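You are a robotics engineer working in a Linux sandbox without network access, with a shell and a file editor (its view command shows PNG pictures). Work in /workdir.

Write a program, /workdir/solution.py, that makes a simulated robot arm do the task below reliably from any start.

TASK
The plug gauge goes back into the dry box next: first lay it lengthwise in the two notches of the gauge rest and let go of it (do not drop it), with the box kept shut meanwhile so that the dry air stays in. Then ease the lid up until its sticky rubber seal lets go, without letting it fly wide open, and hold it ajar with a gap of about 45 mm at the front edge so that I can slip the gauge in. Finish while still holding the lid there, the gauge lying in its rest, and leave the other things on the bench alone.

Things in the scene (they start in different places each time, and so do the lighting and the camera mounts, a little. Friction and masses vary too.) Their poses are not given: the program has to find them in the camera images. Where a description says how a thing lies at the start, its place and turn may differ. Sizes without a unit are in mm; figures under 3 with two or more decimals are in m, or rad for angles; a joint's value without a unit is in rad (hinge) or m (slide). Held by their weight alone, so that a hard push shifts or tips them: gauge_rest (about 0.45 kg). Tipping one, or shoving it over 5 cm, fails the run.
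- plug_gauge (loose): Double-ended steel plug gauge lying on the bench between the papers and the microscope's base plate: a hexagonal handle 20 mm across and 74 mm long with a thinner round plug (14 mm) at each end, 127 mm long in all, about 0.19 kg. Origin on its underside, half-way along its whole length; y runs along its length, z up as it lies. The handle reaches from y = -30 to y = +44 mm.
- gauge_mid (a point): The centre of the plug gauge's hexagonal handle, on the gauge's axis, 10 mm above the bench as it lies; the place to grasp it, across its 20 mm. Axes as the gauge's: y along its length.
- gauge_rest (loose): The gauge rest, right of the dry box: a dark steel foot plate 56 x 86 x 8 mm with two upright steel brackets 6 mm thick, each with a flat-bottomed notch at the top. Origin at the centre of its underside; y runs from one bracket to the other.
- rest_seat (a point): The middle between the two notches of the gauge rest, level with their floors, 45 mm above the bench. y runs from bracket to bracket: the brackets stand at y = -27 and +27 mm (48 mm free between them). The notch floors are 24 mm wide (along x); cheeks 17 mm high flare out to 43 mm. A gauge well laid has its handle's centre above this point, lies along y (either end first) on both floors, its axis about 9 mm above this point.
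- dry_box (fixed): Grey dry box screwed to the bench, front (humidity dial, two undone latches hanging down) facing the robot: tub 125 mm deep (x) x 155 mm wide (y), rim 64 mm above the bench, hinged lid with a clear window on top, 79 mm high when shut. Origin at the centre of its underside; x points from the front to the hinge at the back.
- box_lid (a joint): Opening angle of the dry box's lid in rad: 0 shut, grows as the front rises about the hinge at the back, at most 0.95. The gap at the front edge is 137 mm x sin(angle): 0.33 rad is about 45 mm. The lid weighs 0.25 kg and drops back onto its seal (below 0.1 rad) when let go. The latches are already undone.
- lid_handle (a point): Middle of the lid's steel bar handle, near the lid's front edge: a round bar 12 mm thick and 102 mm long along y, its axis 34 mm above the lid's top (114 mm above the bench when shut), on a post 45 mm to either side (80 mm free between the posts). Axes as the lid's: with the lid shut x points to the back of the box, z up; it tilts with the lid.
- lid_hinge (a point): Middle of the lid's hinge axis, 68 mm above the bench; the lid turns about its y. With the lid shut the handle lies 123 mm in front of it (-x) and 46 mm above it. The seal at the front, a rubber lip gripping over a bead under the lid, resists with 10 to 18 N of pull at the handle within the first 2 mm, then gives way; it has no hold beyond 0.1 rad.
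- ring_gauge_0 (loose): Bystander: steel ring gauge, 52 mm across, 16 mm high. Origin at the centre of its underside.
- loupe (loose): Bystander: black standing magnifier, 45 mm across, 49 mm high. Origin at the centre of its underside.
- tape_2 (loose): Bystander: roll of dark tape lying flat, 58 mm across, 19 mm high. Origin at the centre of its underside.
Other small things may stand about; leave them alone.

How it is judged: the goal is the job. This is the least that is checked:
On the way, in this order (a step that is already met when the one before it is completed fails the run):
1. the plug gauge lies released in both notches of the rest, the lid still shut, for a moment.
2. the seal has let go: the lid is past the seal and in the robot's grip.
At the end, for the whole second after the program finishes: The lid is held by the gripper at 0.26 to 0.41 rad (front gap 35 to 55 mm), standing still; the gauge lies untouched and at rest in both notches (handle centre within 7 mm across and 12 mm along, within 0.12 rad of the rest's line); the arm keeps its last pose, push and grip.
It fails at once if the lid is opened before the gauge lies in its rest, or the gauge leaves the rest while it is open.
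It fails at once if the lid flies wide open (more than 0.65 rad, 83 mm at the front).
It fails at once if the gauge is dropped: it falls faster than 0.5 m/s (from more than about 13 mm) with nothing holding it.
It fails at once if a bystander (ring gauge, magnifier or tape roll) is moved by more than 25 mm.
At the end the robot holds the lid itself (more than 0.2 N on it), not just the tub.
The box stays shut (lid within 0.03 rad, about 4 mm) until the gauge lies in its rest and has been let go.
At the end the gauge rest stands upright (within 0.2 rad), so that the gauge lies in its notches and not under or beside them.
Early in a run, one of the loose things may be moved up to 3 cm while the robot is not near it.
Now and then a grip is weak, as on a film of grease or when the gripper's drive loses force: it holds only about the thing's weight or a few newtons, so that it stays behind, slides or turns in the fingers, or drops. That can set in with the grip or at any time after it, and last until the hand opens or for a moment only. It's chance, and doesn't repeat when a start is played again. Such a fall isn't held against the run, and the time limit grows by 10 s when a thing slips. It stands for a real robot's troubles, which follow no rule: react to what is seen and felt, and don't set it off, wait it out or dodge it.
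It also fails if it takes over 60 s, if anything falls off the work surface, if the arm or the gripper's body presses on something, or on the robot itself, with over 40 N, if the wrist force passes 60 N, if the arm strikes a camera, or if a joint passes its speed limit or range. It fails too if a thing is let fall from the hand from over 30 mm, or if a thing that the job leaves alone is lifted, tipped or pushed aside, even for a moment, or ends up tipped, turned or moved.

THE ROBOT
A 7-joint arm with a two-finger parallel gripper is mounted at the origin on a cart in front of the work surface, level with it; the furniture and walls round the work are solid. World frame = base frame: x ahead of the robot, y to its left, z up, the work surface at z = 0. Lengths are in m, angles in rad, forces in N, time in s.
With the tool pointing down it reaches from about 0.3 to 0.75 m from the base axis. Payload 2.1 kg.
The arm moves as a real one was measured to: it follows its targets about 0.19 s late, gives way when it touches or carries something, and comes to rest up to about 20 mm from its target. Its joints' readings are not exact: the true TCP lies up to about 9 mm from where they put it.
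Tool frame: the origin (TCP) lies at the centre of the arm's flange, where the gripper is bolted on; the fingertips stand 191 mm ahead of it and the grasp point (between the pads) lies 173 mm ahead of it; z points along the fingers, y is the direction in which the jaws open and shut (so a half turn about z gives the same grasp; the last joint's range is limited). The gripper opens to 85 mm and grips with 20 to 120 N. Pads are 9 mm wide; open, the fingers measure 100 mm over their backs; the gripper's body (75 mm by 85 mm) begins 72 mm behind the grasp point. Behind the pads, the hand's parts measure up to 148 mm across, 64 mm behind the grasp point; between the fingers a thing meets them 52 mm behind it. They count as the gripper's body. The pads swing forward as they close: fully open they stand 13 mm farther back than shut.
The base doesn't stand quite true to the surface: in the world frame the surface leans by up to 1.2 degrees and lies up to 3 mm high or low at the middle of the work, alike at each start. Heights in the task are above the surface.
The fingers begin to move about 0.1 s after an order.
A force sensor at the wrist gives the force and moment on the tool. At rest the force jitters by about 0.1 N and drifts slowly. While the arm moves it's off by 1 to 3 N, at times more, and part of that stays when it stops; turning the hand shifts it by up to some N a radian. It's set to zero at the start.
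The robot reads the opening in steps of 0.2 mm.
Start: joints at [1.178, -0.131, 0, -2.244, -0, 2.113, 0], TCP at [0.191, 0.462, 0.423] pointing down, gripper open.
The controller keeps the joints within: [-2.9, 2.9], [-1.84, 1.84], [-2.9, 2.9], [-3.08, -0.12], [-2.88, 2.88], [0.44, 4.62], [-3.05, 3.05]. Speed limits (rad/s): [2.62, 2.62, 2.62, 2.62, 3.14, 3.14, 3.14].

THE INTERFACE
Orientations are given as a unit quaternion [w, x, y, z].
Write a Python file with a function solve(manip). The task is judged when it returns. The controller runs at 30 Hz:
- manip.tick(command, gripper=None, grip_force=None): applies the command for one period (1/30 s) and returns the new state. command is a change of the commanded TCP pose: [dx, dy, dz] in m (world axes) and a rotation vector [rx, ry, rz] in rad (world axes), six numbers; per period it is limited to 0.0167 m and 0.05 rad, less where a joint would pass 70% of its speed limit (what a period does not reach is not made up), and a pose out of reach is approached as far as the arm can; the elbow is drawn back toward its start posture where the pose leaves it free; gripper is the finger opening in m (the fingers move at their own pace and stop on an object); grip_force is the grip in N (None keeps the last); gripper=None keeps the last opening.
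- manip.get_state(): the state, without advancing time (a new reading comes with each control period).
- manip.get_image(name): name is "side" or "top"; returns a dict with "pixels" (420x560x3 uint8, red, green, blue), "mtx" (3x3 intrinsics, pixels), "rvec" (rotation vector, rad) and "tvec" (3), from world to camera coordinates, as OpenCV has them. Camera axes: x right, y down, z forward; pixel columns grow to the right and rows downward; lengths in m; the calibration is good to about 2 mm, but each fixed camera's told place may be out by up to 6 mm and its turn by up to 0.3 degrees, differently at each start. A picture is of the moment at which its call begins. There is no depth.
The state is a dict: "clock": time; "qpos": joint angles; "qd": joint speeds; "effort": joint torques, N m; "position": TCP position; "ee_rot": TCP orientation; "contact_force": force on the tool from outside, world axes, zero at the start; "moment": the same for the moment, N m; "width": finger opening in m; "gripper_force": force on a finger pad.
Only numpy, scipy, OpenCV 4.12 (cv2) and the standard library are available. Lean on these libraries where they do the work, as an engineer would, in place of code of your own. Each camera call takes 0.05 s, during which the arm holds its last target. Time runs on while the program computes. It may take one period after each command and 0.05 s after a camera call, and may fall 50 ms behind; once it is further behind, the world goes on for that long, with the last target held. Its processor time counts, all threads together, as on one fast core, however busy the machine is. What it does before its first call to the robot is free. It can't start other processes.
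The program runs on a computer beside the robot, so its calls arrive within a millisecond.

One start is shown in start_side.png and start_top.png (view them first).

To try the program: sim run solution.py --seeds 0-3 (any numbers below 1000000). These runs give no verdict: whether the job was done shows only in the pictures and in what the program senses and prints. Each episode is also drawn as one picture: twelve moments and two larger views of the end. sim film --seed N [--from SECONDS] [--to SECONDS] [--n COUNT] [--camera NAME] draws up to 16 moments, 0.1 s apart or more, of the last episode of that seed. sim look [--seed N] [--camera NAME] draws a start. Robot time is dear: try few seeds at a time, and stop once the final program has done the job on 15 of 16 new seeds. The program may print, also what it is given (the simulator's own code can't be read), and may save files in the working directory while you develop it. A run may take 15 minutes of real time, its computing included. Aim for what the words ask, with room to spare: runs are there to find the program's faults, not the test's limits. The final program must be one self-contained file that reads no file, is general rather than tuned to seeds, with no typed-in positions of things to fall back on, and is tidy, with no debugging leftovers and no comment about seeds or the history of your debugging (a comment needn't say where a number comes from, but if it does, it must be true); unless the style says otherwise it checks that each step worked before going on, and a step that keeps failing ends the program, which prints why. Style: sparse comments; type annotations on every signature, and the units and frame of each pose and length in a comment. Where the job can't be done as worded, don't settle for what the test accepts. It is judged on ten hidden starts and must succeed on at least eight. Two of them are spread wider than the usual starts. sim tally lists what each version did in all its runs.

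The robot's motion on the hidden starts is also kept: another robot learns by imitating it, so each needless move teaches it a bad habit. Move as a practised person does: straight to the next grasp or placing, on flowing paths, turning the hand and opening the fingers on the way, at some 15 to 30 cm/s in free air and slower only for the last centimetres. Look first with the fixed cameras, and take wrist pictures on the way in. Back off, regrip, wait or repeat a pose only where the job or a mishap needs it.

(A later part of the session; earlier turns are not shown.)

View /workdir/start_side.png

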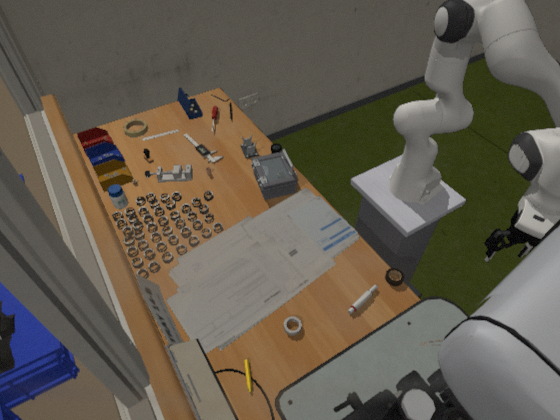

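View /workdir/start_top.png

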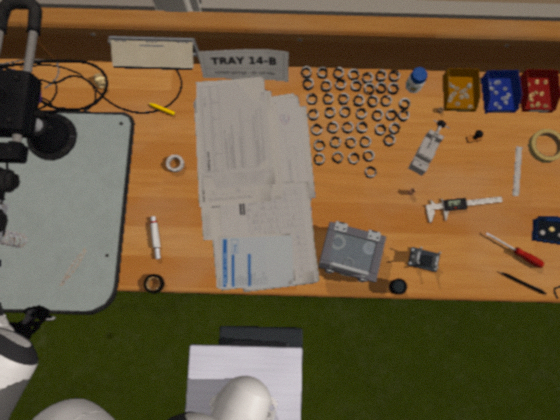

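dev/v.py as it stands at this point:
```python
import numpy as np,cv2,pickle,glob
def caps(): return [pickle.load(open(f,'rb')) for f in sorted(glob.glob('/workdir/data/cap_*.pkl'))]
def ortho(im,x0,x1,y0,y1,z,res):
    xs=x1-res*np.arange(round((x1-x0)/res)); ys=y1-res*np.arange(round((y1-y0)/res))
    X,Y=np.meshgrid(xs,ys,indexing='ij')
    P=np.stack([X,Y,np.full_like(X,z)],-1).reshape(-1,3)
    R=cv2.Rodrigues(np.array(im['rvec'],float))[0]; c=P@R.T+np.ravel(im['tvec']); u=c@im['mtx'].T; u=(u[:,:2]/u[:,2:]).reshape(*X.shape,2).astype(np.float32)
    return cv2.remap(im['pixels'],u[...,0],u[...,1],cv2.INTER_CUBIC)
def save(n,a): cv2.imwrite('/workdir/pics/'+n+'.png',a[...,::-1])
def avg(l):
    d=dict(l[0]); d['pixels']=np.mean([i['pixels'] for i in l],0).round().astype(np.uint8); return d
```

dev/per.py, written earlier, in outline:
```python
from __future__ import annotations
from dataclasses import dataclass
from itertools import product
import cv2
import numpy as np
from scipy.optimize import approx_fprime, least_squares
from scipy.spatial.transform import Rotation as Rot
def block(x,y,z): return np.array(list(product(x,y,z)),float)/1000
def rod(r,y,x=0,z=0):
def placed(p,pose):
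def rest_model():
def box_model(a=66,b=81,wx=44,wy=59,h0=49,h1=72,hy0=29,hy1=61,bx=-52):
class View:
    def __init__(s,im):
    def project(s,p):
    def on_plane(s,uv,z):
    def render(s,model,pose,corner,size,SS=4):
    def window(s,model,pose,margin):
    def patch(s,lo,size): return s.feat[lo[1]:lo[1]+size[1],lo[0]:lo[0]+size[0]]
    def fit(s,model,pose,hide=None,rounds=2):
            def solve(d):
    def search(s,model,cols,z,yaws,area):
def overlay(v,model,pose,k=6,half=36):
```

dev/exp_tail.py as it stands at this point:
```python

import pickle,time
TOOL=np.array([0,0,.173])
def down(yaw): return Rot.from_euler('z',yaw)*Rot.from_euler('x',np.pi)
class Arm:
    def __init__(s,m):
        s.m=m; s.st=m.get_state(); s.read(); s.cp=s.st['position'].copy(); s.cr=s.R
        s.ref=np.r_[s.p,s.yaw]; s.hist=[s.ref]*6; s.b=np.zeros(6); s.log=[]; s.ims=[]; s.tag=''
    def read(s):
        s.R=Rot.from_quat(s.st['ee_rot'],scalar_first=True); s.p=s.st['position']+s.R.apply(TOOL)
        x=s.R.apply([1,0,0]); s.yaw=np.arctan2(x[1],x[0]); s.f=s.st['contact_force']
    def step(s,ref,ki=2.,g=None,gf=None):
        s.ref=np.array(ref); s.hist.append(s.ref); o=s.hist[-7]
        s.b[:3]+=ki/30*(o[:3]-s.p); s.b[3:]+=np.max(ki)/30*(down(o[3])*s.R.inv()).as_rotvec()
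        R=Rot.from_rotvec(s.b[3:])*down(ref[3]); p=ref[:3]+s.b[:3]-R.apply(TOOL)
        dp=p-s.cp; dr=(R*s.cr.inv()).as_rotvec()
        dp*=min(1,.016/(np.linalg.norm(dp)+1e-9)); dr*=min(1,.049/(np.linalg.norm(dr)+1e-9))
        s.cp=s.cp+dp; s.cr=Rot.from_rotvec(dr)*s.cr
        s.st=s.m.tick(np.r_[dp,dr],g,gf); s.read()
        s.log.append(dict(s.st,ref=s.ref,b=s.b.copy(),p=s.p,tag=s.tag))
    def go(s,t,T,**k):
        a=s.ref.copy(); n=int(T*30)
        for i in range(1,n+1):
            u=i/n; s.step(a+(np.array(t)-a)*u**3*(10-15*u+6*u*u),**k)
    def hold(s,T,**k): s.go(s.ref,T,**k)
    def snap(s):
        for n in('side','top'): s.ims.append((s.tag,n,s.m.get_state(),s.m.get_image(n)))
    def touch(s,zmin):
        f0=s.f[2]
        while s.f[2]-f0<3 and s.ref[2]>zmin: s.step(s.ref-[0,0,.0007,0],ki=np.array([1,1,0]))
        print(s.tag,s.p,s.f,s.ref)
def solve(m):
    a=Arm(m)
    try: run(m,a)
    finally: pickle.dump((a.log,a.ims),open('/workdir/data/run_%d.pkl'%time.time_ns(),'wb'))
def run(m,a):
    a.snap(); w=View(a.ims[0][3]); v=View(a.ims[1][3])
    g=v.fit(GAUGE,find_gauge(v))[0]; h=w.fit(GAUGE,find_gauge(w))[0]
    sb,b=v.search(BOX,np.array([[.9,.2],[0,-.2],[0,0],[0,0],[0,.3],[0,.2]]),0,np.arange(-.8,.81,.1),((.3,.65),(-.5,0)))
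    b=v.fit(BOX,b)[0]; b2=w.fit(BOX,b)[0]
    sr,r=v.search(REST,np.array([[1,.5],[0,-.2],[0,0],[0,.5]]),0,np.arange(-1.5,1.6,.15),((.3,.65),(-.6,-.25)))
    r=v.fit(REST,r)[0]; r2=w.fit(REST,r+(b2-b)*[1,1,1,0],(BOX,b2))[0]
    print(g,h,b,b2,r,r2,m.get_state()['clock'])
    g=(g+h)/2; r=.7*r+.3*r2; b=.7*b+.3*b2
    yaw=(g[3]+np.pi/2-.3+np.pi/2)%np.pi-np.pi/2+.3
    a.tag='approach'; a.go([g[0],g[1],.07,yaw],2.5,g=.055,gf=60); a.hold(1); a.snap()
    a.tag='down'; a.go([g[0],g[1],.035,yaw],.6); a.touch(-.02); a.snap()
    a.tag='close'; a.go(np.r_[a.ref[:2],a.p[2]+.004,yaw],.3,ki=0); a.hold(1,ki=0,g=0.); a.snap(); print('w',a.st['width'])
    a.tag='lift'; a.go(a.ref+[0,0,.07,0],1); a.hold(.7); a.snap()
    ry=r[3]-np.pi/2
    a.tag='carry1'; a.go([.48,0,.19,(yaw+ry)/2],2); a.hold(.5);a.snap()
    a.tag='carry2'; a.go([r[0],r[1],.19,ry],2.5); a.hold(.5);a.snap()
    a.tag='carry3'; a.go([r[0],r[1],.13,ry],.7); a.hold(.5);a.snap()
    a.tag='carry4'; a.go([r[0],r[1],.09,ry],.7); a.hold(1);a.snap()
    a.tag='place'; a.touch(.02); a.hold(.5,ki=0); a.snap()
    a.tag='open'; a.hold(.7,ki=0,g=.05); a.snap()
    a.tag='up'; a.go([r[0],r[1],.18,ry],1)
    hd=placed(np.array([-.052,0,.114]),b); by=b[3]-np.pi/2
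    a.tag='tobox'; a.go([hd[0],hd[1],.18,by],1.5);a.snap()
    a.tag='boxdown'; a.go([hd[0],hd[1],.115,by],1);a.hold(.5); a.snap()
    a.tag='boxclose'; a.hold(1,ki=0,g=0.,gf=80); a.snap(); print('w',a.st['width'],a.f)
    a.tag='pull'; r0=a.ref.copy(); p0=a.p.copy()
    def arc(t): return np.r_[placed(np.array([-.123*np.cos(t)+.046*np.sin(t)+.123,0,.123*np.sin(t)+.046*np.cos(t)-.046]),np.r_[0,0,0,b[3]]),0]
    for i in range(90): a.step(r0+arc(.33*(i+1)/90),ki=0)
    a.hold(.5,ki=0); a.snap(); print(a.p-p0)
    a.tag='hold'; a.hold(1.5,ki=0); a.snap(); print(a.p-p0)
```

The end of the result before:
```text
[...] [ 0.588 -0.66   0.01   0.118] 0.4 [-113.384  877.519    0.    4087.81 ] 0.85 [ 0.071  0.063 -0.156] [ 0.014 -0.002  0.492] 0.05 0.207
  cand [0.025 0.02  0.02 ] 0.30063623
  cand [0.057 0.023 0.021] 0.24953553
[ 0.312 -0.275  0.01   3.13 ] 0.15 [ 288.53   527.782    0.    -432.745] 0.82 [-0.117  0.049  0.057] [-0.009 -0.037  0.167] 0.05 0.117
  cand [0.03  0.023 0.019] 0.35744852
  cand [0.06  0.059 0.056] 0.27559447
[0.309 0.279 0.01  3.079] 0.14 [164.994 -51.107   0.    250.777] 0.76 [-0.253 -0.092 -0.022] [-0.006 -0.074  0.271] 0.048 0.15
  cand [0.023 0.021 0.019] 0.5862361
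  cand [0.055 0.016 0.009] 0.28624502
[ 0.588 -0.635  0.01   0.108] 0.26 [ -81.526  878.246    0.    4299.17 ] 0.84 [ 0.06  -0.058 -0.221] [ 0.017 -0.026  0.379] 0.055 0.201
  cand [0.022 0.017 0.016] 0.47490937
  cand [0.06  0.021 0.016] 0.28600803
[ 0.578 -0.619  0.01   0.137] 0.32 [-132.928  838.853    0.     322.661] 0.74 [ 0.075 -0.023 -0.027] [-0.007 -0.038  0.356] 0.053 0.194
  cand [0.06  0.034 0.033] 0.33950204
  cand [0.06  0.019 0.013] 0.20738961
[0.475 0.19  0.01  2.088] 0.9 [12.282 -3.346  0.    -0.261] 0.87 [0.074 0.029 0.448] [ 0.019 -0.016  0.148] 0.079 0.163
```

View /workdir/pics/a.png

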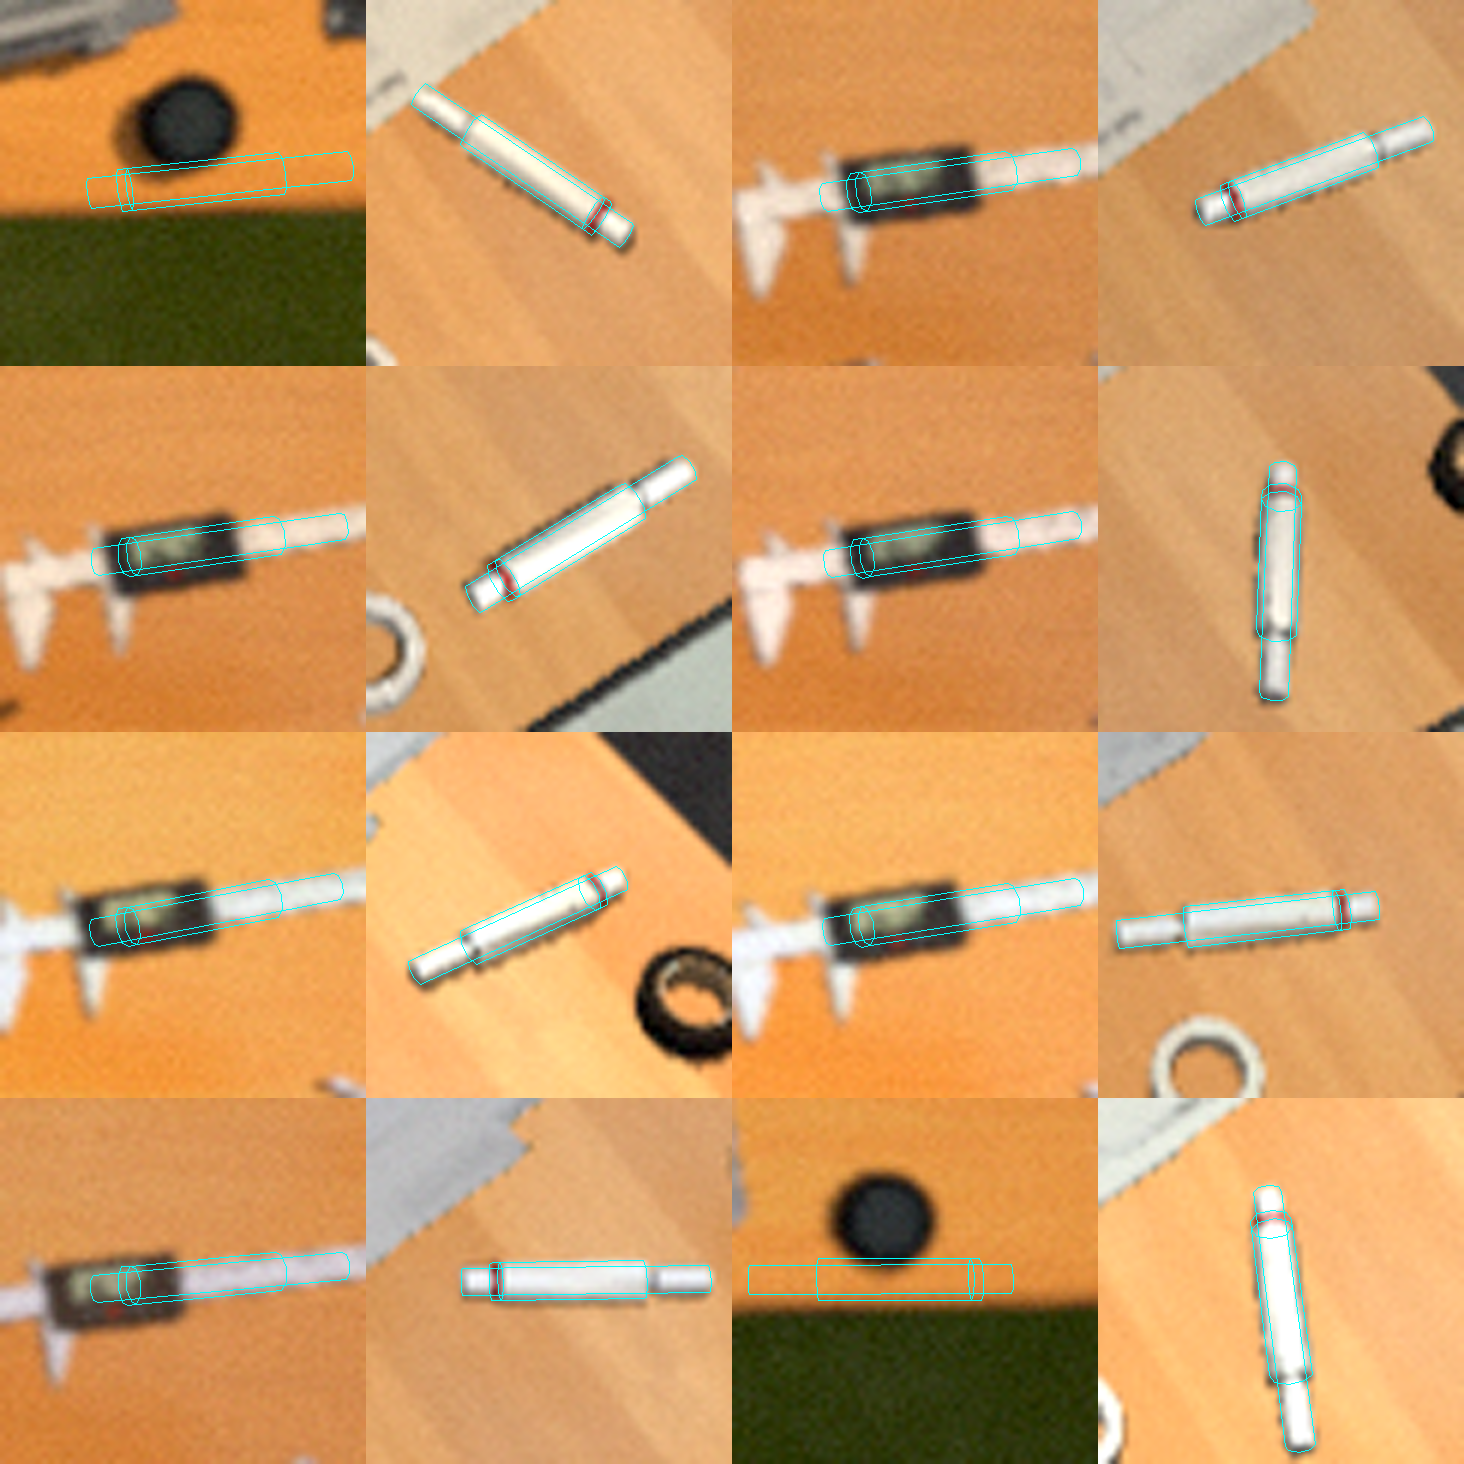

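```bash
cd /workdir/dev; sed -i 's/g=v.fit(GAUGE,find_gauge(v))\[0\]; h=w.fit(GAUGE,find_gauge(w))\[0\]/h=w.fit(GAUGE,find_gauge(w))[0]; g=v.fit(GAUGE,h,rounds=3)[0]/' exp_tail.py; cat per.py exp_tail.py > exp.py; cd ..; time sim run dev/exp.py --seeds 3
```

```text
seed 3: ran (32.84 s, 0.61 s of it while the program computed)
  peaks (forces smoothed over 0.04 s; joint_speed as a share of its limit): {'wrist_N': 12.8, 'joint_speed': 0.31}
  printed:
      cand [0.06       0.0164643  0.01519712] 0.25036365
    [0.44565254 0.26882795 0.01       2.48203185] [0.44442275 0.27059186 0.01       2.47859827] [ 0.46009426 -0.29250862  0.          0.04735018] [ 0.45808812 -0.29179168  0.          0.02959511] [ 0.44726055 -0.47700714  0.         -0.32360145] [ 0.44546788 -0.47311283  0.         -0.3236453 ] 0.7083
    down [0.44317207 0.26860369 0.02123632] [-4.19547914 -2.34052075  5.10285471] [0.44503764 0.2697099  0.014      0.90951874]
    w 0.017969000000000002
    place [ 0.44717535 -0.47595745  0.0675844 ] [-1.90281046 -1.37936872  1.87406801] [ 0.44672275 -0.47583885  0.0557     -1.89441094]
    w 0.008305 [-2.8693222  -0.47846831 -0.23622903]
    [0.00875022 0.00023783 0.01947711]
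    [0.00876109 0.00023275 0.01948538]
seed 3 drawn, picture: /workdir/pics/film_33_3.png
1 run

real	3m1.139s
user	0m0.073s
sys	0m0.005s
```

View /workdir/pics/film_33_3.png

```bash
cd /workdir/dev; cat > e.py <<'E'
from v import *
from per import *
np.set_printoptions(precision=1,suppress=True,linewidth=220,floatmode='fixed')
log,ims=pickle.load(open(sorted(glob.glob('../data/run_*'))[-1],'rb'))
for i,l in enumerate(log):
    if i%5==0 or (l['tag'] in('close','boxclose','pull') and i%2==0):
        R=Rot.from_quat(l['ee_rot'],scalar_first=True)
        e=(Rot.from_euler('z',l['ref'][3])*Rot.from_euler('x',np.pi)*R.inv()).as_rotvec()
        print('%.2f'%l['clock'],l['tag'],l['p']*1e3,(l['p']-log[max(i-6,0)]['ref'][:3])*1e3,'r',e*1e3,'b',l['b']*1e3,'f',l['contact_force'],'m',l['moment']*100,'%.1f %.0f'%(l['width']*1e3,l['gripper_force']))
T=[]
for tag,n,st,im in ims[2:]:
    v=View(im); R=Rot.from_quat(st['ee_rot'],scalar_first=True); p=st['position']+R.apply([0,0,.18]); c=v.project(p)
    a=cv2.getRectSubPix(np.clip(v.rgb*1.4,0,255).astype(np.uint8),(65,65),tuple(map(float,c.round())))
    a=cv2.resize(a,None,fx=4,fy=4,interpolation=cv2.INTER_CUBIC); cv2.putText(a,tag,(3,14),0,.5,(0,255,255)); T.append(a)
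while len(T)%6:T.append(T[0]*0)
save('a',np.vstack([np.hstack(T[i:i+6]) for i in range(0,len(T),6)]))
E
python3 e.py > ../data/o.txt; head -125 ../data/o.txt
```

```bash
tail -n +126 /workdir/data/o.txt
```

View /workdir/pics/a.png

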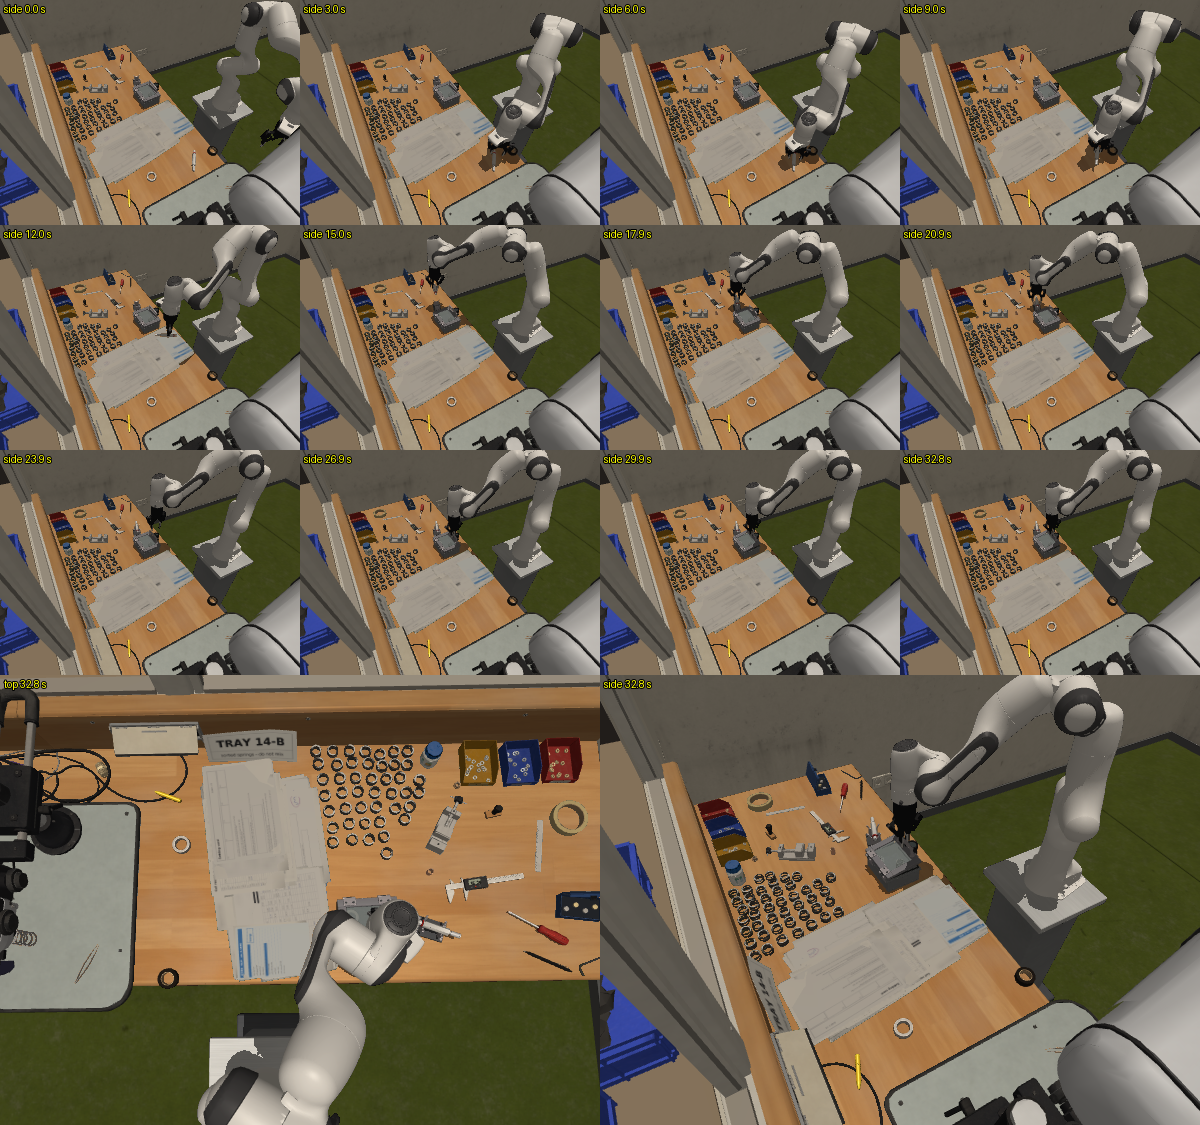

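```text
0.74 approach [191.1 461.3 247.8] [-0.0  0.0  0.0] r [ 3.5 -1.5 -0.1] b [ 0.0  0.0  0.0  0.2 -0.1  0.0] f [-0.1 -0.0 -0.1] m [ 0.2 -0.4 -0.8] 85.5 0
0.91 approach [191.2 461.3 247.8] [ 0.1 -0.0 -0.0] r [ 3.6 -1.5 -1.1] b [-0.0 -0.0 -0.0  1.4 -0.6 -0.0] f [-0.1 -0.0 -0.2] m [ 2.1 -0.3  0.2] 72.0 0
1.07 approach [191.4 460.6 247.2] [-0.4 -0.2 -0.2] r [ 4.7 -2.1 -5.8] b [ 0.1 -0.0 -0.0  2.7 -1.1 -0.1] f [-0.3  0.0 -0.2] m [ 1.3  1.7 -0.2] 55.0 0
1.24 approach [194.5 457.5 244.2] [-1.5 -0.1 -0.2] r [ 6.3 -4.0 -9.1] b [ 0.6 -0.1 -0.2  4.6 -2.1  0.1] f [-0.2  0.4  0.9] m [2.3 2.3 0.3] 55.0 0
1.41 approach [203.5 451.2 237.0] [-2.3  1.0 -0.5] r [ 3.7 -5.6 -7.4] b [ 1.9 -0.7 -0.5  6.4 -3.6  2.1] f [-0.1  0.1 -0.3] m [2.8 5.0 0.5] 55.0 0
1.57 approach [220.8 438.6 225.3] [-1.3  0.7 -0.8] r [ -0.3  -7.2 -11.6] b [ 3.7 -1.9 -1.1  7.2 -5.7  6.2] f [-1.0 -0.3  0.6] m [3.0 4.5 0.1] 55.0 0
1.74 approach [245.8 420.0 209.6] [ 1.4 -1.1 -0.9] r [ -5.0  -8.2 -18.2] b [ 5.3 -3.0 -1.8  6.5 -8.4 10.4] f [ 0.9 -1.4  1.2] m [ 1.1  1.9 -0.0] 55.0 0
1.91 approach [275.8 397.3 190.0] [ 4.1 -3.2 -1.4] r [ -7.2  -6.0 -24.3] b [  6.2  -3.7  -2.8   4.5 -10.9  13.9] f [ 0.2 -0.9 -0.8] m [-0.8  0.3 -0.3] 55.0 0
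2.08 approach [307.3 372.6 167.8] [ 5.1 -4.8 -2.2] r [ -7.4  -3.1 -28.4] b [  6.7  -4.0  -3.6   2.0 -12.6  16.2] f [-1.4  0.4  0.4] m [-0.8 -0.2  0.2] 55.0 0
2.24 approach [339.5 347.4 145.3] [ 5.6 -6.2 -2.6] r [ -3.6   2.6 -31.1] b [  7.1  -3.8  -4.3  -0.1 -13.0  17.3] f [ 0.7 -0.3  0.6] m [-1.2  0.7 -0.1] 55.0 0
2.41 approach [369.7 322.0 123.0] [ 5.3 -8.5 -3.4] r [  4.9  10.3 -33.3] b [  7.2  -3.0  -4.8  -0.2 -11.1  16.7] f [-0.1 -0.9  2.0] m [-0.7 -1.8  0.1] 55.0 0
2.58 approach [393.2 299.5 102.5] [  1.4 -10.4  -4.9] r [  7.9   9.5 -28.9] b [ 7.8 -1.2 -4.7  1.9 -7.4 14.7] f [-0.2 -0.9 -1.2] m [-2.6  1.3 -0.2] 55.0 0
2.74 approach [413.7 284.3  87.4] [-0.4 -8.7 -4.3] r [  6.8   5.6 -20.6] b [ 9.1  1.0 -4.2  4.4 -4.8 12.7] f [ 0.8 -0.2  0.0] m [-1.9 -0.1 -0.8] 55.0 0
2.91 approach [431.2 274.5  77.0] [ 0.9 -6.4 -3.3] r [  7.0   3.5 -11.3] b [10.2  2.8 -3.6  6.7 -3.3 11.4] f [-0.2 -0.4 -1.5] m [-1.2 -2.0  0.1] 55.0 0
3.08 approach [443.3 268.4  70.5] [ 3.1 -5.0 -2.9] r [ 8.8  2.4 -2.9] b [10.3  4.2 -3.1  9.3 -2.3 11.1] f [-0.7 -1.2 -0.1] m [-1.5 -2.8 -1.2] 55.0 0
3.24 approach [448.2 267.4  67.5] [ 3.8 -2.8 -3.0] r [8.6 1.1 1.2] b [ 9.4  5.4 -2.3 12.2 -1.6 11.4] f [ 0.5 -0.9 -0.4] m [-0.6 -2.3 -0.7] 55.0 0
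3.41 approach [448.4 269.6  67.4] [ 3.3 -0.2 -2.6] r [ 5.7  0.3 -0.7] b [ 8.2  5.9 -1.3 14.8 -1.4 11.7] f [ 0.0 -0.6 -0.2] m [ 0.4  0.9 -0.3] 55.0 0
3.58 approach [447.5 271.3  67.2] [ 2.5  1.6 -2.8] r [ 3.1 -1.1 -2.8] b [ 7.2  5.7 -0.5 16.3 -1.5 11.2] f [-0.1 -0.3 -0.0] m [0.2 1.4 1.0] 55.0 0
3.74 approach [447.2 271.8  67.0] [ 2.2  2.1 -3.0] r [ 1.0 -2.4 -2.7] b [ 6.4  5.1  0.5 17.1 -2.0 10.2] f [ 0.1 -0.3 -0.1] m [-1.0  0.1  0.2] 55.0 0
3.91 approach [447.3 271.8  66.9] [ 2.3  2.1 -3.1] r [-0.9 -3.3 -1.5] b [ 5.7  4.4  1.5 17.1 -3.0  9.5] f [ 0.0 -0.3 -0.3] m [-0.6 -0.5  0.4] 55.0 0
4.08 approach [447.3 271.8  66.7] [ 2.3  2.1 -3.3] r [-2.6 -4.2 -0.7] b [ 4.9  3.8  2.6 16.6 -4.2  9.1] f [-0.1 -0.4 -0.1] m [-0.4 -0.3  0.1] 55.0 0
4.34 down [447.2 272.3  66.6] [ 2.1  2.5 -3.4] r [-5.1 -5.4 -0.1] b [ 4.2  3.0  3.7 15.5 -5.7  9.0] f [ 0.0 -0.5 -0.2] m [-0.8 -0.2 -0.1] 55.0 0
4.51 down [447.1 272.4  66.5] [ 2.1  2.7 -3.5] r [-5.9 -5.7  0.0] b [ 3.5  2.2  4.8 13.7 -7.6  9.0] f [ 0.0 -0.4  0.0] m [-0.9  1.0 -0.2] 55.0 0
4.67 down [447.4 273.0  66.1] [2.4 3.2 0.8] r [-9.1 -2.9  0.1] b [ 2.8  1.2  5.4 11.4 -9.3  9.0] f [ 0.2 -0.2  0.6] m [-1.0 -1.2 -0.4] 55.0 0
4.84 down [446.2 271.8  57.6] [1.2 2.1 8.7] r [-10.3   1.9   0.4] b [ 2.1  0.2  2.8  8.0 -9.5  9.1] f [ 0.0  0.2 -0.7] m [-1.0  0.6  0.0] 55.0 0
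5.01 down [444.1 269.8  42.7] [-1.0  0.1  6.4] r [-4.9  0.2 -0.4] b [ 2.0 -0.1  1.2  5.9 -9.1  9.1] f [ 0.4 -0.5 -0.5] m [-1.7  1.9  0.0] 55.0 0
5.17 down [443.0 269.0  33.8] [-2.0 -0.7  0.2] r [-1.7 -2.0 -1.0] b [ 2.2 -0.1  1.2  5.4 -9.3  9.0] f [ 0.2 -0.8 -0.5] m [-0.9  1.2  1.0] 55.0 0
5.34 down [443.0 269.1  31.0] [-2.0 -0.6  0.9] r [-2.5 -1.7 -0.9] b [ 2.6  0.1  1.2  5.1 -9.6  8.9] f [ 0.1 -0.3 -0.1] m [-0.9  0.1 -0.3] 55.0 0
5.51 down [443.2 269.3  29.0] [-1.8 -0.5  2.4] r [-3.8 -0.9 -0.6] b [ 2.9  0.1  1.2  4.6 -9.8  8.7] f [ 0.2 -0.6 -0.3] m [-0.6  0.6 -0.6] 55.0 0
5.67 down [443.3 268.9  25.9] [-1.8 -0.8  2.8] r [-3.5 -0.5 -1.6] b [ 3.2  0.2  1.2  4.0 -9.9  8.6] f [ 0.4 -0.5  0.3] m [ 0.1  0.8 -1.2] 55.0 0
5.84 down [443.1 268.7  22.2] [-2.0 -1.0  2.6] r [-2.7 -0.3 -3.3] b [  3.5   0.4   1.2   3.4 -10.0   8.2] f [-0.0 -0.7 -0.1] m [-0.3  1.0 -0.4] 55.0 0
6.08 close [443.5 268.7  21.2] [-1.6 -1.0  4.4] r [-3.3  0.9 -4.6] b [  3.6   0.4   1.2   3.3 -10.0   8.0] f [-2.4 -1.6  8.1] m [-45.3  60.5  -7.0] 55.0 4
6.11 close [443.4 268.7  21.2] [-1.6 -1.0  5.1] r [-3.3  0.8 -4.8] b [  3.6   0.4   1.2   3.3 -10.0   8.0] f [-2.4 -1.5  8.0] m [-48.6  60.5  -8.5] 55.0 4
6.14 close [443.5 268.7  21.2] [-1.6 -1.0  5.8] r [-3.4  0.9 -4.9] b [  3.6   0.4   1.2   3.3 -10.0   8.0] f [-2.4 -1.7  7.2] m [-50.6  63.1  -9.3] 55.0 4
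6.21 close [443.5 268.7  21.2] [-1.6 -1.0  7.2] r [-3.3  0.9 -5.4] b [  3.6   0.4   1.2   3.3 -10.0   8.0] f [-2.6 -1.9  7.0] m [-53.2  67.3  -9.1] 55.0 3
6.28 close [443.5 268.7  21.3] [-1.5 -1.0  6.5] r [-3.2  1.1 -6.4] b [  3.6   0.4   1.2   3.3 -10.0   8.0] f [-2.6 -1.7  4.3] m [-47.0  71.6  -8.0] 55.0 2
6.34 close [443.5 268.7  21.3] [-1.5 -1.0  2.9] r [-2.9  1.2 -7.3] b [  3.6   0.4   1.2   3.3 -10.0   8.0] f [-2.7 -1.7  3.3] m [-48.9  78.2  -8.5] 55.0 2
6.41 close [443.5 268.7  21.3] [-1.5 -1.1 -1.6] r [-2.8  1.3 -8.1] b [  3.6   0.4   1.2   3.3 -10.0   8.0] f [-2.6 -1.6  3.4] m [-52.9  83.4  -9.9] 55.0 2
6.44 close [444.0 268.7  22.0] [-1.0 -1.0 -2.4] r [-3.1  2.7 -9.0] b [  3.6   0.4   1.2   3.3 -10.0   8.0] f [0.8 0.1 0.5] m [ 14.5 -12.0  -1.5] 51.5 0
6.47 close [444.8 268.8  22.8] [-0.2 -0.9 -2.3] r [-3.9  4.2 -9.0] b [  3.6   0.4   1.2   3.3 -10.0   8.0] f [-2.0  0.6  4.1] m [51.8 87.5  2.1] 46.7 2
6.54 close [445.2 270.0  24.1] [ 0.1  0.3 -1.1] r [ -6.2   6.0 -10.2] b [  3.6   0.4   1.2   3.3 -10.0   8.0] f [-2.9  0.4  3.5] m [28.7 90.9  2.2] 36.7 2
6.61 close [444.9 271.5  25.1] [-0.1  1.8 -0.2] r [ -8.0   7.0 -12.4] b [  3.6   0.4   1.2   3.3 -10.0   8.0] f [-1.1 -2.9  8.6] m [-94.8  28.9  -1.7] 26.7 6
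6.67 close [445.2 272.1  25.9] [0.2 2.3 0.6] r [ -8.4   8.4 -14.5] b [  3.6   0.4   1.2   3.3 -10.0   8.0] f [-1.3 -0.1 -1.0] m [-8.0 36.9  2.1] 18.0 63
6.74 close [445.4 271.9  25.8] [0.3 2.2 0.6] r [ -8.4   8.4 -14.4] b [  3.6   0.4   1.2   3.3 -10.0   8.0] f [-0.7  0.7 -0.0] m [30.7 31.5 -0.6] 18.0 63
6.78 close [445.3 271.9  25.8] [0.3 2.1 0.5] r [ -8.6   8.2 -14.3] b [  3.6   0.4   1.2   3.3 -10.0   8.0] f [-0.5  0.1  0.5] m [10.7 21.5 -0.3] 18.0 64
6.81 close [445.4 271.9  25.8] [0.3 2.1 0.6] r [ -8.8   8.2 -14.2] b [  3.6   0.4   1.2   3.3 -10.0   8.0] f [-0.6  0.4  1.0] m [15.4 27.6 -1.4] 18.0 64
6.88 close [445.4 271.9  25.8] [0.3 2.2 0.6] r [ -9.0   8.0 -14.1] b [  3.6   0.4   1.2   3.3 -10.0   8.0] f [-1.1  0.0  2.5] m [ 9.0 34.9 -0.5] 18.0 64
6.94 close [445.4 271.8  25.8] [0.3 2.1 0.5] r [ -9.1   7.8 -14.2] b [  3.6   0.4   1.2   3.3 -10.0   8.0] f [-1.3 -0.1  3.2] m [ 6.3 38.8 -0.2] 18.0 64
7.01 close [445.4 271.8  25.8] [0.3 2.1 0.5] r [ -9.3   7.7 -14.4] b [  3.6   0.4   1.2   3.3 -10.0   8.0] f [-1.3 -0.2  3.9] m [ 4.2 43.9 -1.3] 18.0 65
7.08 close [445.4 271.8  25.8] [0.3 2.1 0.5] r [ -9.3   7.6 -14.7] b [  3.6   0.4   1.2   3.3 -10.0   8.0] f [-1.5 -0.3  4.5] m [ 2.5 45.8 -1.7] 18.0 65
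7.11 close [445.3 271.8  25.8] [0.3 2.1 0.5] r [ -9.4   7.6 -15.0] b [  3.6   0.4   1.2   3.3 -10.0   8.0] f [-1.4 -0.2  4.5] m [ 2.5 45.7 -2.1] 18.0 65
7.14 close [445.4 271.8  25.7] [0.3 2.1 0.5] r [ -9.4   7.6 -15.0] b [  3.6   0.4   1.2   3.3 -10.0   8.0] f [-1.5 -0.1  4.4] m [ 2.6 45.9 -2.4] 18.0 65
7.21 close [445.3 271.8  25.7] [0.3 2.1 0.5] r [ -9.5   7.5 -15.3] b [  3.6   0.4   1.2   3.3 -10.0   8.0] f [-1.4 -0.1  4.6] m [ 2.4 45.2 -3.3] 18.0 65
7.28 close [445.4 271.8  25.8] [0.3 2.1 0.5] r [ -9.6   7.5 -15.6] b [  3.6   0.4   1.2   3.3 -10.0   8.0] f [-1.5 -0.1  4.5] m [ 2.6 45.8 -3.4] 18.0 65
7.54 lift [445.4 271.8  25.8] [0.4 2.1 0.5] r [ -9.9   7.4 -16.5] b [ 3.5 -0.1  1.1  0.7 -8.1  3.6] f [-1.5 -0.2  4.6] m [ 5.5 49.2 -4.4] 18.0 65
7.71 lift [445.5 271.8  25.8] [ 0.4  2.1 -0.0] r [ -9.4   7.8 -15.8] b [ 3.4 -0.8  0.9 -2.6 -5.6 -1.9] f [-1.2  0.3  1.6] m [18.7 39.3 -1.9] 18.0 64
7.88 lift [445.8 271.1  26.6] [ 0.8  1.4 -7.2] r [ -6.7   8.1 -12.9] b [ 3.3 -1.5  2.2 -5.5 -2.9 -6.8] f [-0.1 -0.7 -2.7] m [-2.6  4.0 -0.4] 18.0 63
8.04 lift [446.7 270.0  37.4] [  1.7   0.3 -14.2] r [-2.1  1.7 -8.5] b [  2.9  -1.7   6.9  -7.0  -1.0 -10.5] f [-0.1 -0.6 -3.6] m [-4.6  2.8 -0.7] 18.0 63
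8.21 lift [448.7 271.4  62.8] [  3.6   1.7 -10.2] r [-3.5 -0.7 -4.9] b [  2.1  -2.0  12.9  -7.7  -0.9 -12.8] f [-0.9 -0.8 -3.4] m [-1.0 -0.2 -0.2] 18.0 63
8.38 lift [448.7 272.3  88.9] [ 3.7  2.6 -0.3] r [-7.4  1.5 -2.5] b [  0.8  -2.7  16.1  -9.4  -0.9 -14.1] f [ 0.1 -1.0 -1.0] m [-2.8  1.1 -1.3] 18.0 63
8.54 lift [448.2 271.9 102.5] [3.1 2.2 7.4] r [-8.4  3.3 -0.8] b [ -0.4  -3.6  15.4 -12.1  -0.1 -14.7] f [ 0.3 -0.5 -1.8] m [-3.4  1.7 -0.6] 18.0 63
8.71 lift [447.4 270.9 103.3] [2.4 1.1 8.1] r [-5.3  1.9  0.2] b [ -1.3  -4.2  12.7 -14.6   0.9 -14.8] f [ 0.6 -0.2 -2.8] m [-2.7  0.8 -0.3] 18.0 63
8.88 lift [445.5 269.5 101.5] [ 0.5 -0.3  6.3] r [-1.7 -1.2  0.7] b [ -1.9  -4.3  10.2 -15.9   1.1 -14.6] f [-0.0 -0.6 -2.5] m [-2.3  1.6  0.5] 18.0 63
9.04 lift [443.6 268.5 100.0] [-1.4 -1.2  4.8] r [ 1.1 -4.1  0.7] b [ -1.8  -4.1   8.3 -16.0   0.3 -14.3] f [ 0.3  0.1 -2.5] m [-1.8  0.8 -0.6] 18.0 63
9.31 carry1 [442.3 268.0  99.0] [-2.7 -1.8  3.7] r [ 3.1 -6.1 -1.1] b [ -1.1  -3.6   6.9 -15.3  -1.4 -14.1] f [-0.1 -0.4 -2.3] m [-0.5 -0.3 -0.6] 18.0 63
9.47 carry1 [442.3 267.7  98.7] [-2.7 -2.0  3.5] r [  3.3  -6.4 -23.7] b [ -0.2  -3.0   5.7 -14.2  -3.5 -13.9] f [-0.0 -0.4 -2.2] m [-0.1  0.5 -0.2] 18.0 63
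9.64 carry1 [443.5 264.7  98.3] [-2.0 -1.5  1.8] r [  3.6  -7.5 -73.4] b [  0.7  -2.6   4.8 -13.0  -5.7 -13.4] f [-0.3  0.6 -2.3] m [ 3.9  2.2 -0.3] 18.0 63
9.81 carry1 [447.5 255.1  97.6] [ 0.4  1.0 -3.2] r [   4.4   -9.6 -136.2] b [  1.2  -3.2   5.0 -11.6  -8.4 -14.3] f [ 0.0  0.8 -2.6] m [11.3  2.5 -0.7] 18.0 63
9.97 carry1 [455.2 233.2 100.9] [ 5.3  1.8 -7.8] r [   4.4   -6.5 -193.2] b [  0.7  -5.2   7.3  -9.8 -11.4 -18.1] f [ 0.5 -0.0 -4.2] m [12.1  1.8  0.0] 18.0 63
10.14 carry1 [464.5 198.1 112.9] [10.3 -1.0 -7.2] r [   3.1    4.1 -230.6] b [ -1.5  -7.7  10.7  -8.6 -11.8 -24.5] f [-0.8  0.9 -3.4] m [ 8.6 -0.5 -1.0] 18.0 63
10.31 carry1 [470.0 153.8 131.5] [10.7 -6.2 -2.3] r [   3.3    7.1 -241.3] b [ -4.8  -9.3  13.5  -7.7  -9.9 -32.2] f [-1.2 -2.2 -2.0] m [ 3.7 -1.4 -1.0] 18.0 63
10.47 carry1 [472.2 108.0 151.7] [  7.5 -10.1   3.2] r [   1.5    7.8 -224.0] b [ -7.7  -9.4  14.5  -7.1  -7.3 -39.7] f [-0.3 -1.2 -3.2] m [-0.9 -1.6 -1.8] 18.0 63
10.64 carry1 [472.7  66.8 168.8] [  2.8 -11.1   6.2] r [  -1.4    8.0 -181.9] b [ -9.2  -8.5  13.9  -7.2  -4.7 -45.7] f [-0.9 -2.2 -3.3] m [-3.9 -0.3 -1.3] 18.0 63
10.81 carry1 [472.6  34.3 180.3] [-1.7 -9.7  5.8] r [  -3.9    8.4 -122.5] b [ -9.2  -7.2  12.5  -8.2  -2.1 -49.2] f [-0.3 -1.1 -2.7] m [-6.3 -0.9 -2.2] 18.0 63
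10.97 carry1 [471.6  12.5 185.7] [-5.9 -6.7  2.5] r [ -5.6   7.7 -57.7] b [ -7.9  -6.0  11.6  -9.9   0.6 -49.5] f [ 0.5 -2.6 -2.1] m [-7.8 -0.1 -1.9] 18.0 63
11.14 carry1 [471.7   1.1 187.9] [-7.6 -4.1 -0.3] r [-5.8  5.6 -3.7] b [ -5.4  -5.1  11.5 -11.9   2.8 -46.6] f [-0.0 -2.4 -3.2] m [-5.0 -1.2 -2.0] 18.0 63
11.31 carry1 [473.1  -2.7 190.4] [-6.9 -3.0  0.5] r [-5.6  5.6 21.4] b [ -2.9  -4.3  11.7 -13.8   4.6 -40.7] f [-0.1 -2.1 -3.0] m [-3.4 -1.3 -2.2] 18.0 63
11.47 carry1 [474.4  -2.0 192.6] [-5.6 -2.0  2.6] r [-4.1  6.6 21.9] b [ -0.8  -3.4  11.3 -15.5   6.6 -33.1] f [-0.5 -1.9 -2.8] m [ 1.4 -2.1 -2.0] 18.0 63
11.64 carry1 [475.4  -0.2 193.9] [-4.6 -0.2  3.9] r [-2.3  7.0 17.8] b [  0.9  -3.0  10.2 -16.6   8.9 -26.4] f [-0.1 -2.1 -2.5] m [ 2.6 -1.4 -2.2] 18.0 63
11.91 carry2 [477.3   0.4 192.7] [-2.7  0.4  2.7] r [ 1.5  4.4 14.5] b [  2.2  -3.0   9.0 -16.9  11.0 -20.9] f [ 0.1 -2.1 -2.6] m [ 2.4 -2.1 -1.1] 18.0 63
12.07 carry2 [478.1  -0.2 191.5] [-1.9 -0.2  1.5] r [3.3 2.4 1.8] b [  3.0  -3.1   8.3 -16.2  12.2 -15.7] f [-0.1 -2.1 -2.6] m [ 4.8 -2.9 -0.9] 18.0 63
12.24 carry2 [478.7  -4.2 190.8] [-1.1 -0.9  0.8] r [  4.5   0.9 -31.2] b [  3.5  -3.2   7.9 -14.9  12.8 -11.1] f [-0.2 -1.4 -1.9] m [10.7 -2.7 -1.2] 18.0 63
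12.41 carry2 [478.6 -16.8 190.2] [-0.3 -1.7  0.2] r [  4.8  -0.4 -80.3] b [  3.7  -3.5   7.8 -13.3  12.9  -9.5] f [ 0.4 -1.2 -2.3] m [11.4 -4.2 -1.8] 18.0 63
12.57 carry2 [477.5 -40.5 190.1] [ 0.1 -2.2  0.1] r [   4.4   -0.8 -128.3] b [  3.6  -4.4   7.7 -11.7  12.8 -13.2] f [-0.0 -0.9 -2.9] m [14.3 -5.4 -1.6] 18.0 63
12.74 carry2 [475.0 -77.2 190.5] [ 0.1 -3.8  0.5] r [   2.7    0.5 -162.6] b [  3.4  -5.9   7.6 -10.5  12.7 -19.9] f [ 0.5 -0.5 -2.9] m [13.6 -5.8 -1.2] 18.0 63
12.91 carry2 [ 471.1 -126.2  191.2] [-0.6 -6.8  1.2] r [   3.4    3.5 -184.2] b [  3.2  -7.3   7.4  -9.6  13.3 -27.2] f [ 1.3 -0.6 -2.9] m [ 9.1 -5.3 -1.8] 18.0 63
13.07 carry2 [ 465.5 -183.7  191.9] [ -2.3 -10.3   1.9] r [  10.4    4.9 -194.1] b [  3.4  -8.2   6.9  -7.9  15.0 -34.2] f [-0.5 -3.2 -1.4] m [ 7.6 -5.2 -1.5] 18.0 63
13.24 carry2 [ 458.8 -244.2  192.6] [ -5.0 -12.3   2.6] r [  18.5    0.8 -190.7] b [  4.2  -8.3   6.2  -3.1  16.4 -40.8] f [-2.4 -2.8 -2.6] m [ 3.6 -4.2 -1.2] 18.0 63
13.41 carry2 [ 453.5 -302.0  192.9] [ -6.2 -11.0   2.9] r [  16.3   -1.0 -171.3] b [  5.8  -8.3   5.2   2.8  16.9 -46.1] f [-1.4 -3.3 -1.4] m [ 0.7 -5.4 -1.3] 18.0 63
13.57 carry2 [ 450.1 -355.4  192.3] [-5.7 -9.2  2.3] r [  12.5   -3.4 -140.7] b [  7.6  -8.6   4.3   7.8  16.7 -49.2] f [-2.7 -3.0 -5.1] m [-2.9 -7.6 -0.9] 18.0 63
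13.74 carry2 [ 448.4 -402.0  190.7] [-4.0 -8.0  0.7] r [   9.5   -7.3 -102.9] b [  9.1  -8.9   3.7  11.6  15.3 -50.2] f [-1.8 -3.7 -1.7] m [-7.2 -7.9 -0.7] 18.0 63
13.91 carry2 [ 447.6 -439.2  188.6] [-2.2 -7.7 -1.4] r [  7.8 -12.3 -62.1] b [ 10.0  -8.8   3.8  14.6  12.4 -49.2] f [-0.9 -3.0 -2.9] m [-8.9 -8.4 -0.5] 18.0 63
14.07 carry2 [ 446.9 -465.7  186.9] [-1.1 -8.6 -3.1] r [  7.9 -16.9 -23.5] b [ 10.5  -7.8   4.5  17.4   7.7 -46.5] f [-3.8 -2.5 -1.6] m [-10.4  -8.8  -1.2] 18.0 63
14.24 carry2 [ 448.0 -479.2  186.0] [ 0.9 -8.3 -4.0] r [  6.6 -17.6   4.5] b [ 10.5  -5.8   5.6  19.9   1.9 -42.3] f [-2.1 -2.8 -3.3] m [-9.6 -9.6 -0.2] 18.0 63
14.41 carry2 [ 450.5 -482.1  186.2] [ 3.7 -6.5 -3.8] r [  2.7 -12.2  15.8] b [  9.8  -3.6   7.0  21.7  -3.4 -37.3] f [-1.8 -2.1 -2.4] m [-3.5 -7.7  0.1] 18.0 63
14.57 carry2 [ 452.9 -480.8  186.0] [ 6.2 -5.0 -4.0] r [-2.9 -6.0 15.4] b [  8.2  -1.6   8.2  21.9  -6.6 -31.9] f [-2.0 -2.2 -2.3] m [-3.5 -8.3 -0.4] 18.0 63
14.74 carry2 [ 454.0 -479.5  184.7] [ 7.3 -3.6 -5.3] r [-9.4 -1.9 14.5] b [  6.0  -0.2   9.7  20.1  -8.0 -26.9] f [-2.3 -1.6 -2.4] m [-4.6 -6.7 -0.6] 18.0 63
15.01 carry3 [ 454.7 -479.1  186.0] [ 8.0 -3.3 -4.0] r [-14.7   6.1  14.8] b [  3.5   0.9  11.5  16.0  -7.6 -22.1] f [-2.2 -2.5 -2.7] m [-6.5 -5.9 -0.4] 18.0 63
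15.18 carry3 [ 454.3 -479.6  187.2] [ 7.6 -3.8 -2.3] r [-12.5   5.8  10.7] b [  0.8   2.1  12.5  11.4  -5.4 -17.5] f [-1.4 -2.2 -1.4] m [-8.7 -7.8  0.3] 18.0 63
15.34 carry3 [ 450.4 -476.7  179.4] [ 3.7 -0.8  2.0] r [-18.7  -2.4   6.8] b [ -1.3   3.1  12.0   6.5  -4.5 -14.5] f [-1.6 -1.9 -1.7] m [-8.3 -7.3 -0.0] 18.0 63
15.51 carry3 [ 445.8 -472.7  159.3] [-1.0  3.2  7.2] r [-17.9  -4.0   5.4] b [ -1.9   2.8   8.8   0.2  -5.6 -12.5] f [-1.0 -1.9 -2.1] m [-4.7 -5.6 -0.0] 18.0 63
15.68 carry3 [ 442.9 -470.4  137.2] [-3.8  5.4  4.1] r [-14.8  -6.6   3.0] b [ -1.1   1.4   5.3  -5.3  -7.2 -10.9] f [-1.1 -1.5 -3.2] m [-4.0 -6.3 -0.5] 18.0 63
15.84 carry3 [ 443.1 -470.9  127.2] [-3.6  5.0 -2.8] r [-10.7  -7.0  -1.4] b [  0.2  -0.4   4.8  -9.7  -9.6 -10.5] f [-1.9 -2.1 -3.2] m [-4.7 -7.8 -0.5] 18.0 63
16.01 carry3 [ 444.3 -472.5  126.8] [-2.5  3.3 -3.2] r [-5.4 -3.1 -4.2] b [  1.2  -1.8   5.8 -12.6 -11.4 -11.4] f [-1.7 -2.1 -2.4] m [-3.9 -7.9 -0.7] 18.0 63
16.27 carry4 [ 444.7 -474.0  126.7] [-2.1  1.9 -3.3] r [-1.7 -0.6 -3.6] b [  2.0  -2.7   6.9 -13.8 -12.0 -12.8] f [-1.8 -2.0 -2.3] m [-4.7 -7.0 -0.7] 18.0 63
16.44 carry4 [ 444.9 -474.1  126.5] [-1.8  1.8 -3.4] r [-1.2 -0.1 -3.1] b [  2.6  -3.3   8.0 -14.3 -12.2 -14.0] f [-2.0 -1.9 -2.3] m [-4.0 -6.5 -0.3] 18.0 63
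16.61 carry4 [ 445.9 -474.5  125.3] [-0.9  1.4  1.1] r [ 0.4  2.3 -1.9] b [  3.1  -3.9   8.4 -14.6 -12.0 -14.8] f [-2.0 -1.8 -1.3] m [-2.1 -6.3 -0.3] 18.0 63
16.77 carry4 [ 446.9 -475.8  114.6] [0.2 0.0 6.4] r [ 2.3  3.8 -0.8] b [  3.2  -4.2   6.1 -14.1 -10.9 -15.3] f [-1.3 -2.2 -2.1] m [-3.8 -7.2 -1.1] 18.0 63
16.94 carry4 [ 446.7 -476.2   96.7] [ 0.0 -0.4  3.1] r [ 1.2 -0.0 -0.2] b [  3.2  -4.1   3.2 -13.4 -10.0 -15.5] f [-2.2 -0.7 -2.5] m [-3.3 -6.7 -1.1] 18.0 63
17.11 carry4 [ 446.4 -476.1   85.8] [-0.4 -0.3 -4.2] r [-0.6 -3.8 -0.1] b [  3.2  -4.0   2.9 -13.3 -10.6 -15.6] f [-1.3 -1.9 -2.5] m [-3.6 -8.2  0.1] 18.0 63
17.27 carry4 [ 446.8 -476.2   84.7] [ 0.0 -0.4 -5.3] r [-0.2 -2.8  0.1] b [  3.3  -3.9   4.6 -13.5 -11.8 -15.6] f [-1.6 -2.2 -2.8] m [-3.3 -7.8 -0.6] 18.0 63
17.44 carry4 [ 446.9 -476.4   84.5] [ 0.2 -0.6 -5.5] r [ 0.2 -1.9  0.3] b [  3.3  -3.7   6.4 -13.5 -12.6 -15.5] f [-1.9 -1.9 -2.1] m [-2.4 -6.4  0.1] 18.0 63
17.61 carry4 [ 446.9 -476.5   84.4] [ 0.2 -0.7 -5.6] r [ 0.2 -1.5  0.2] b [  3.2  -3.5   8.2 -13.4 -13.2 -15.5] f [-1.8 -2.0 -2.2] m [-3.6 -7.4 -0.8] 18.0 63
17.77 carry4 [ 447.1 -476.6   84.8] [ 0.3 -0.7 -5.2] r [ 0.2 -1.0  0.1] b [  3.1  -3.3  10.0 -13.4 -13.7 -15.4] f [-1.5 -1.7 -2.4] m [-3.4 -7.5  0.1] 18.0 63
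18.04 place [ 448.0 -477.1   87.6] [ 1.3 -1.3 -2.4] r [ 2.7  2.5 -0.1] b [  3.0  -3.1  11.3 -13.2 -13.8 -15.4] f [-1.9 -2.3 -2.3] m [-3.3 -6.9 -0.6] 18.0 63
18.21 place [ 448.2 -477.4   88.4] [ 1.4 -1.5 -1.6] r [3.4 3.6 0.1] b [  2.8  -2.8  11.3 -12.6 -13.3 -15.4] f [-1.6 -2.0 -2.5] m [-1.0 -4.0 -0.5] 18.0 63
18.38 place [ 448.2 -477.2   88.3] [ 1.5 -1.4  1.8] r [3.0 3.5 0.0] b [  2.5  -2.6  11.3 -12.1 -12.7 -15.4] f [-1.6 -2.0 -2.4] m [-3.3 -6.5 -0.5] 18.0 63
18.54 place [ 448.0 -477.0   88.0] [ 1.3 -1.2  5.0] r [ 2.2  3.3 -0.0] b [  2.3  -2.4  11.3 -11.6 -12.1 -15.4] f [-1.6 -2.1 -2.2] m [-4.2 -7.2 -0.0] 18.0 63
18.71 place [ 447.0 -476.0   86.4] [ 0.3 -0.1  6.9] r [-0.3  1.3  0.2] b [  2.1  -2.2  11.3 -11.4 -11.7 -15.3] f [-1.9 -1.8 -2.8] m [-2.4 -5.9 -1.3] 18.0 63
18.88 place [ 446.4 -475.4   83.5] [-0.3  0.5  7.5] r [-1.1  0.2  0.1] b [  2.1  -2.3  11.3 -11.5 -11.5 -15.3] f [-1.8 -1.7 -2.3] m [-3.7 -6.4  0.3] 18.0 63
19.04 place [ 446.2 -475.3   79.7] [-0.5  0.6  7.2] r [-1.2 -0.4  0.1] b [  2.2  -2.3  11.3 -11.7 -11.5 -15.3] f [-1.8 -1.9 -2.3] m [-3.2 -6.9 -0.2] 18.0 63
19.21 place [ 446.2 -475.4   75.9] [-0.5  0.4  6.9] r [-0.9 -0.6  0.2] b [  2.3  -2.4  11.3 -11.9 -11.6 -15.3] f [-1.4 -2.1 -2.4] m [-4.0 -7.1 -0.7] 18.0 63
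19.38 place [ 446.4 -475.4   72.5] [-0.4  0.4  7.0] r [-0.6 -0.6  0.1] b [  2.3  -2.5  11.3 -12.0 -11.7 -15.2] f [-1.9 -2.3 -2.1] m [-3.0 -7.2 -0.1] 18.0 63
19.54 place [ 446.5 -475.7   69.0] [-0.2  0.2  7.0] r [ 0.1 -0.2  0.0] b [  2.4  -2.6  11.3 -12.1 -11.8 -15.2] f [-0.7 -2.3 -2.0] m [ -9.7 -21.1   0.6] 18.0 63
19.71 place [ 447.3 -476.2   67.6] [ 0.5 -0.3  9.1] r [ 2.6  1.5 -0.0] b [  2.4  -2.6  11.3 -12.1 -11.8 -15.2] f [-1.8 -1.6  1.2] m [ 3.9  3.3 -1.3] 18.0 63
```

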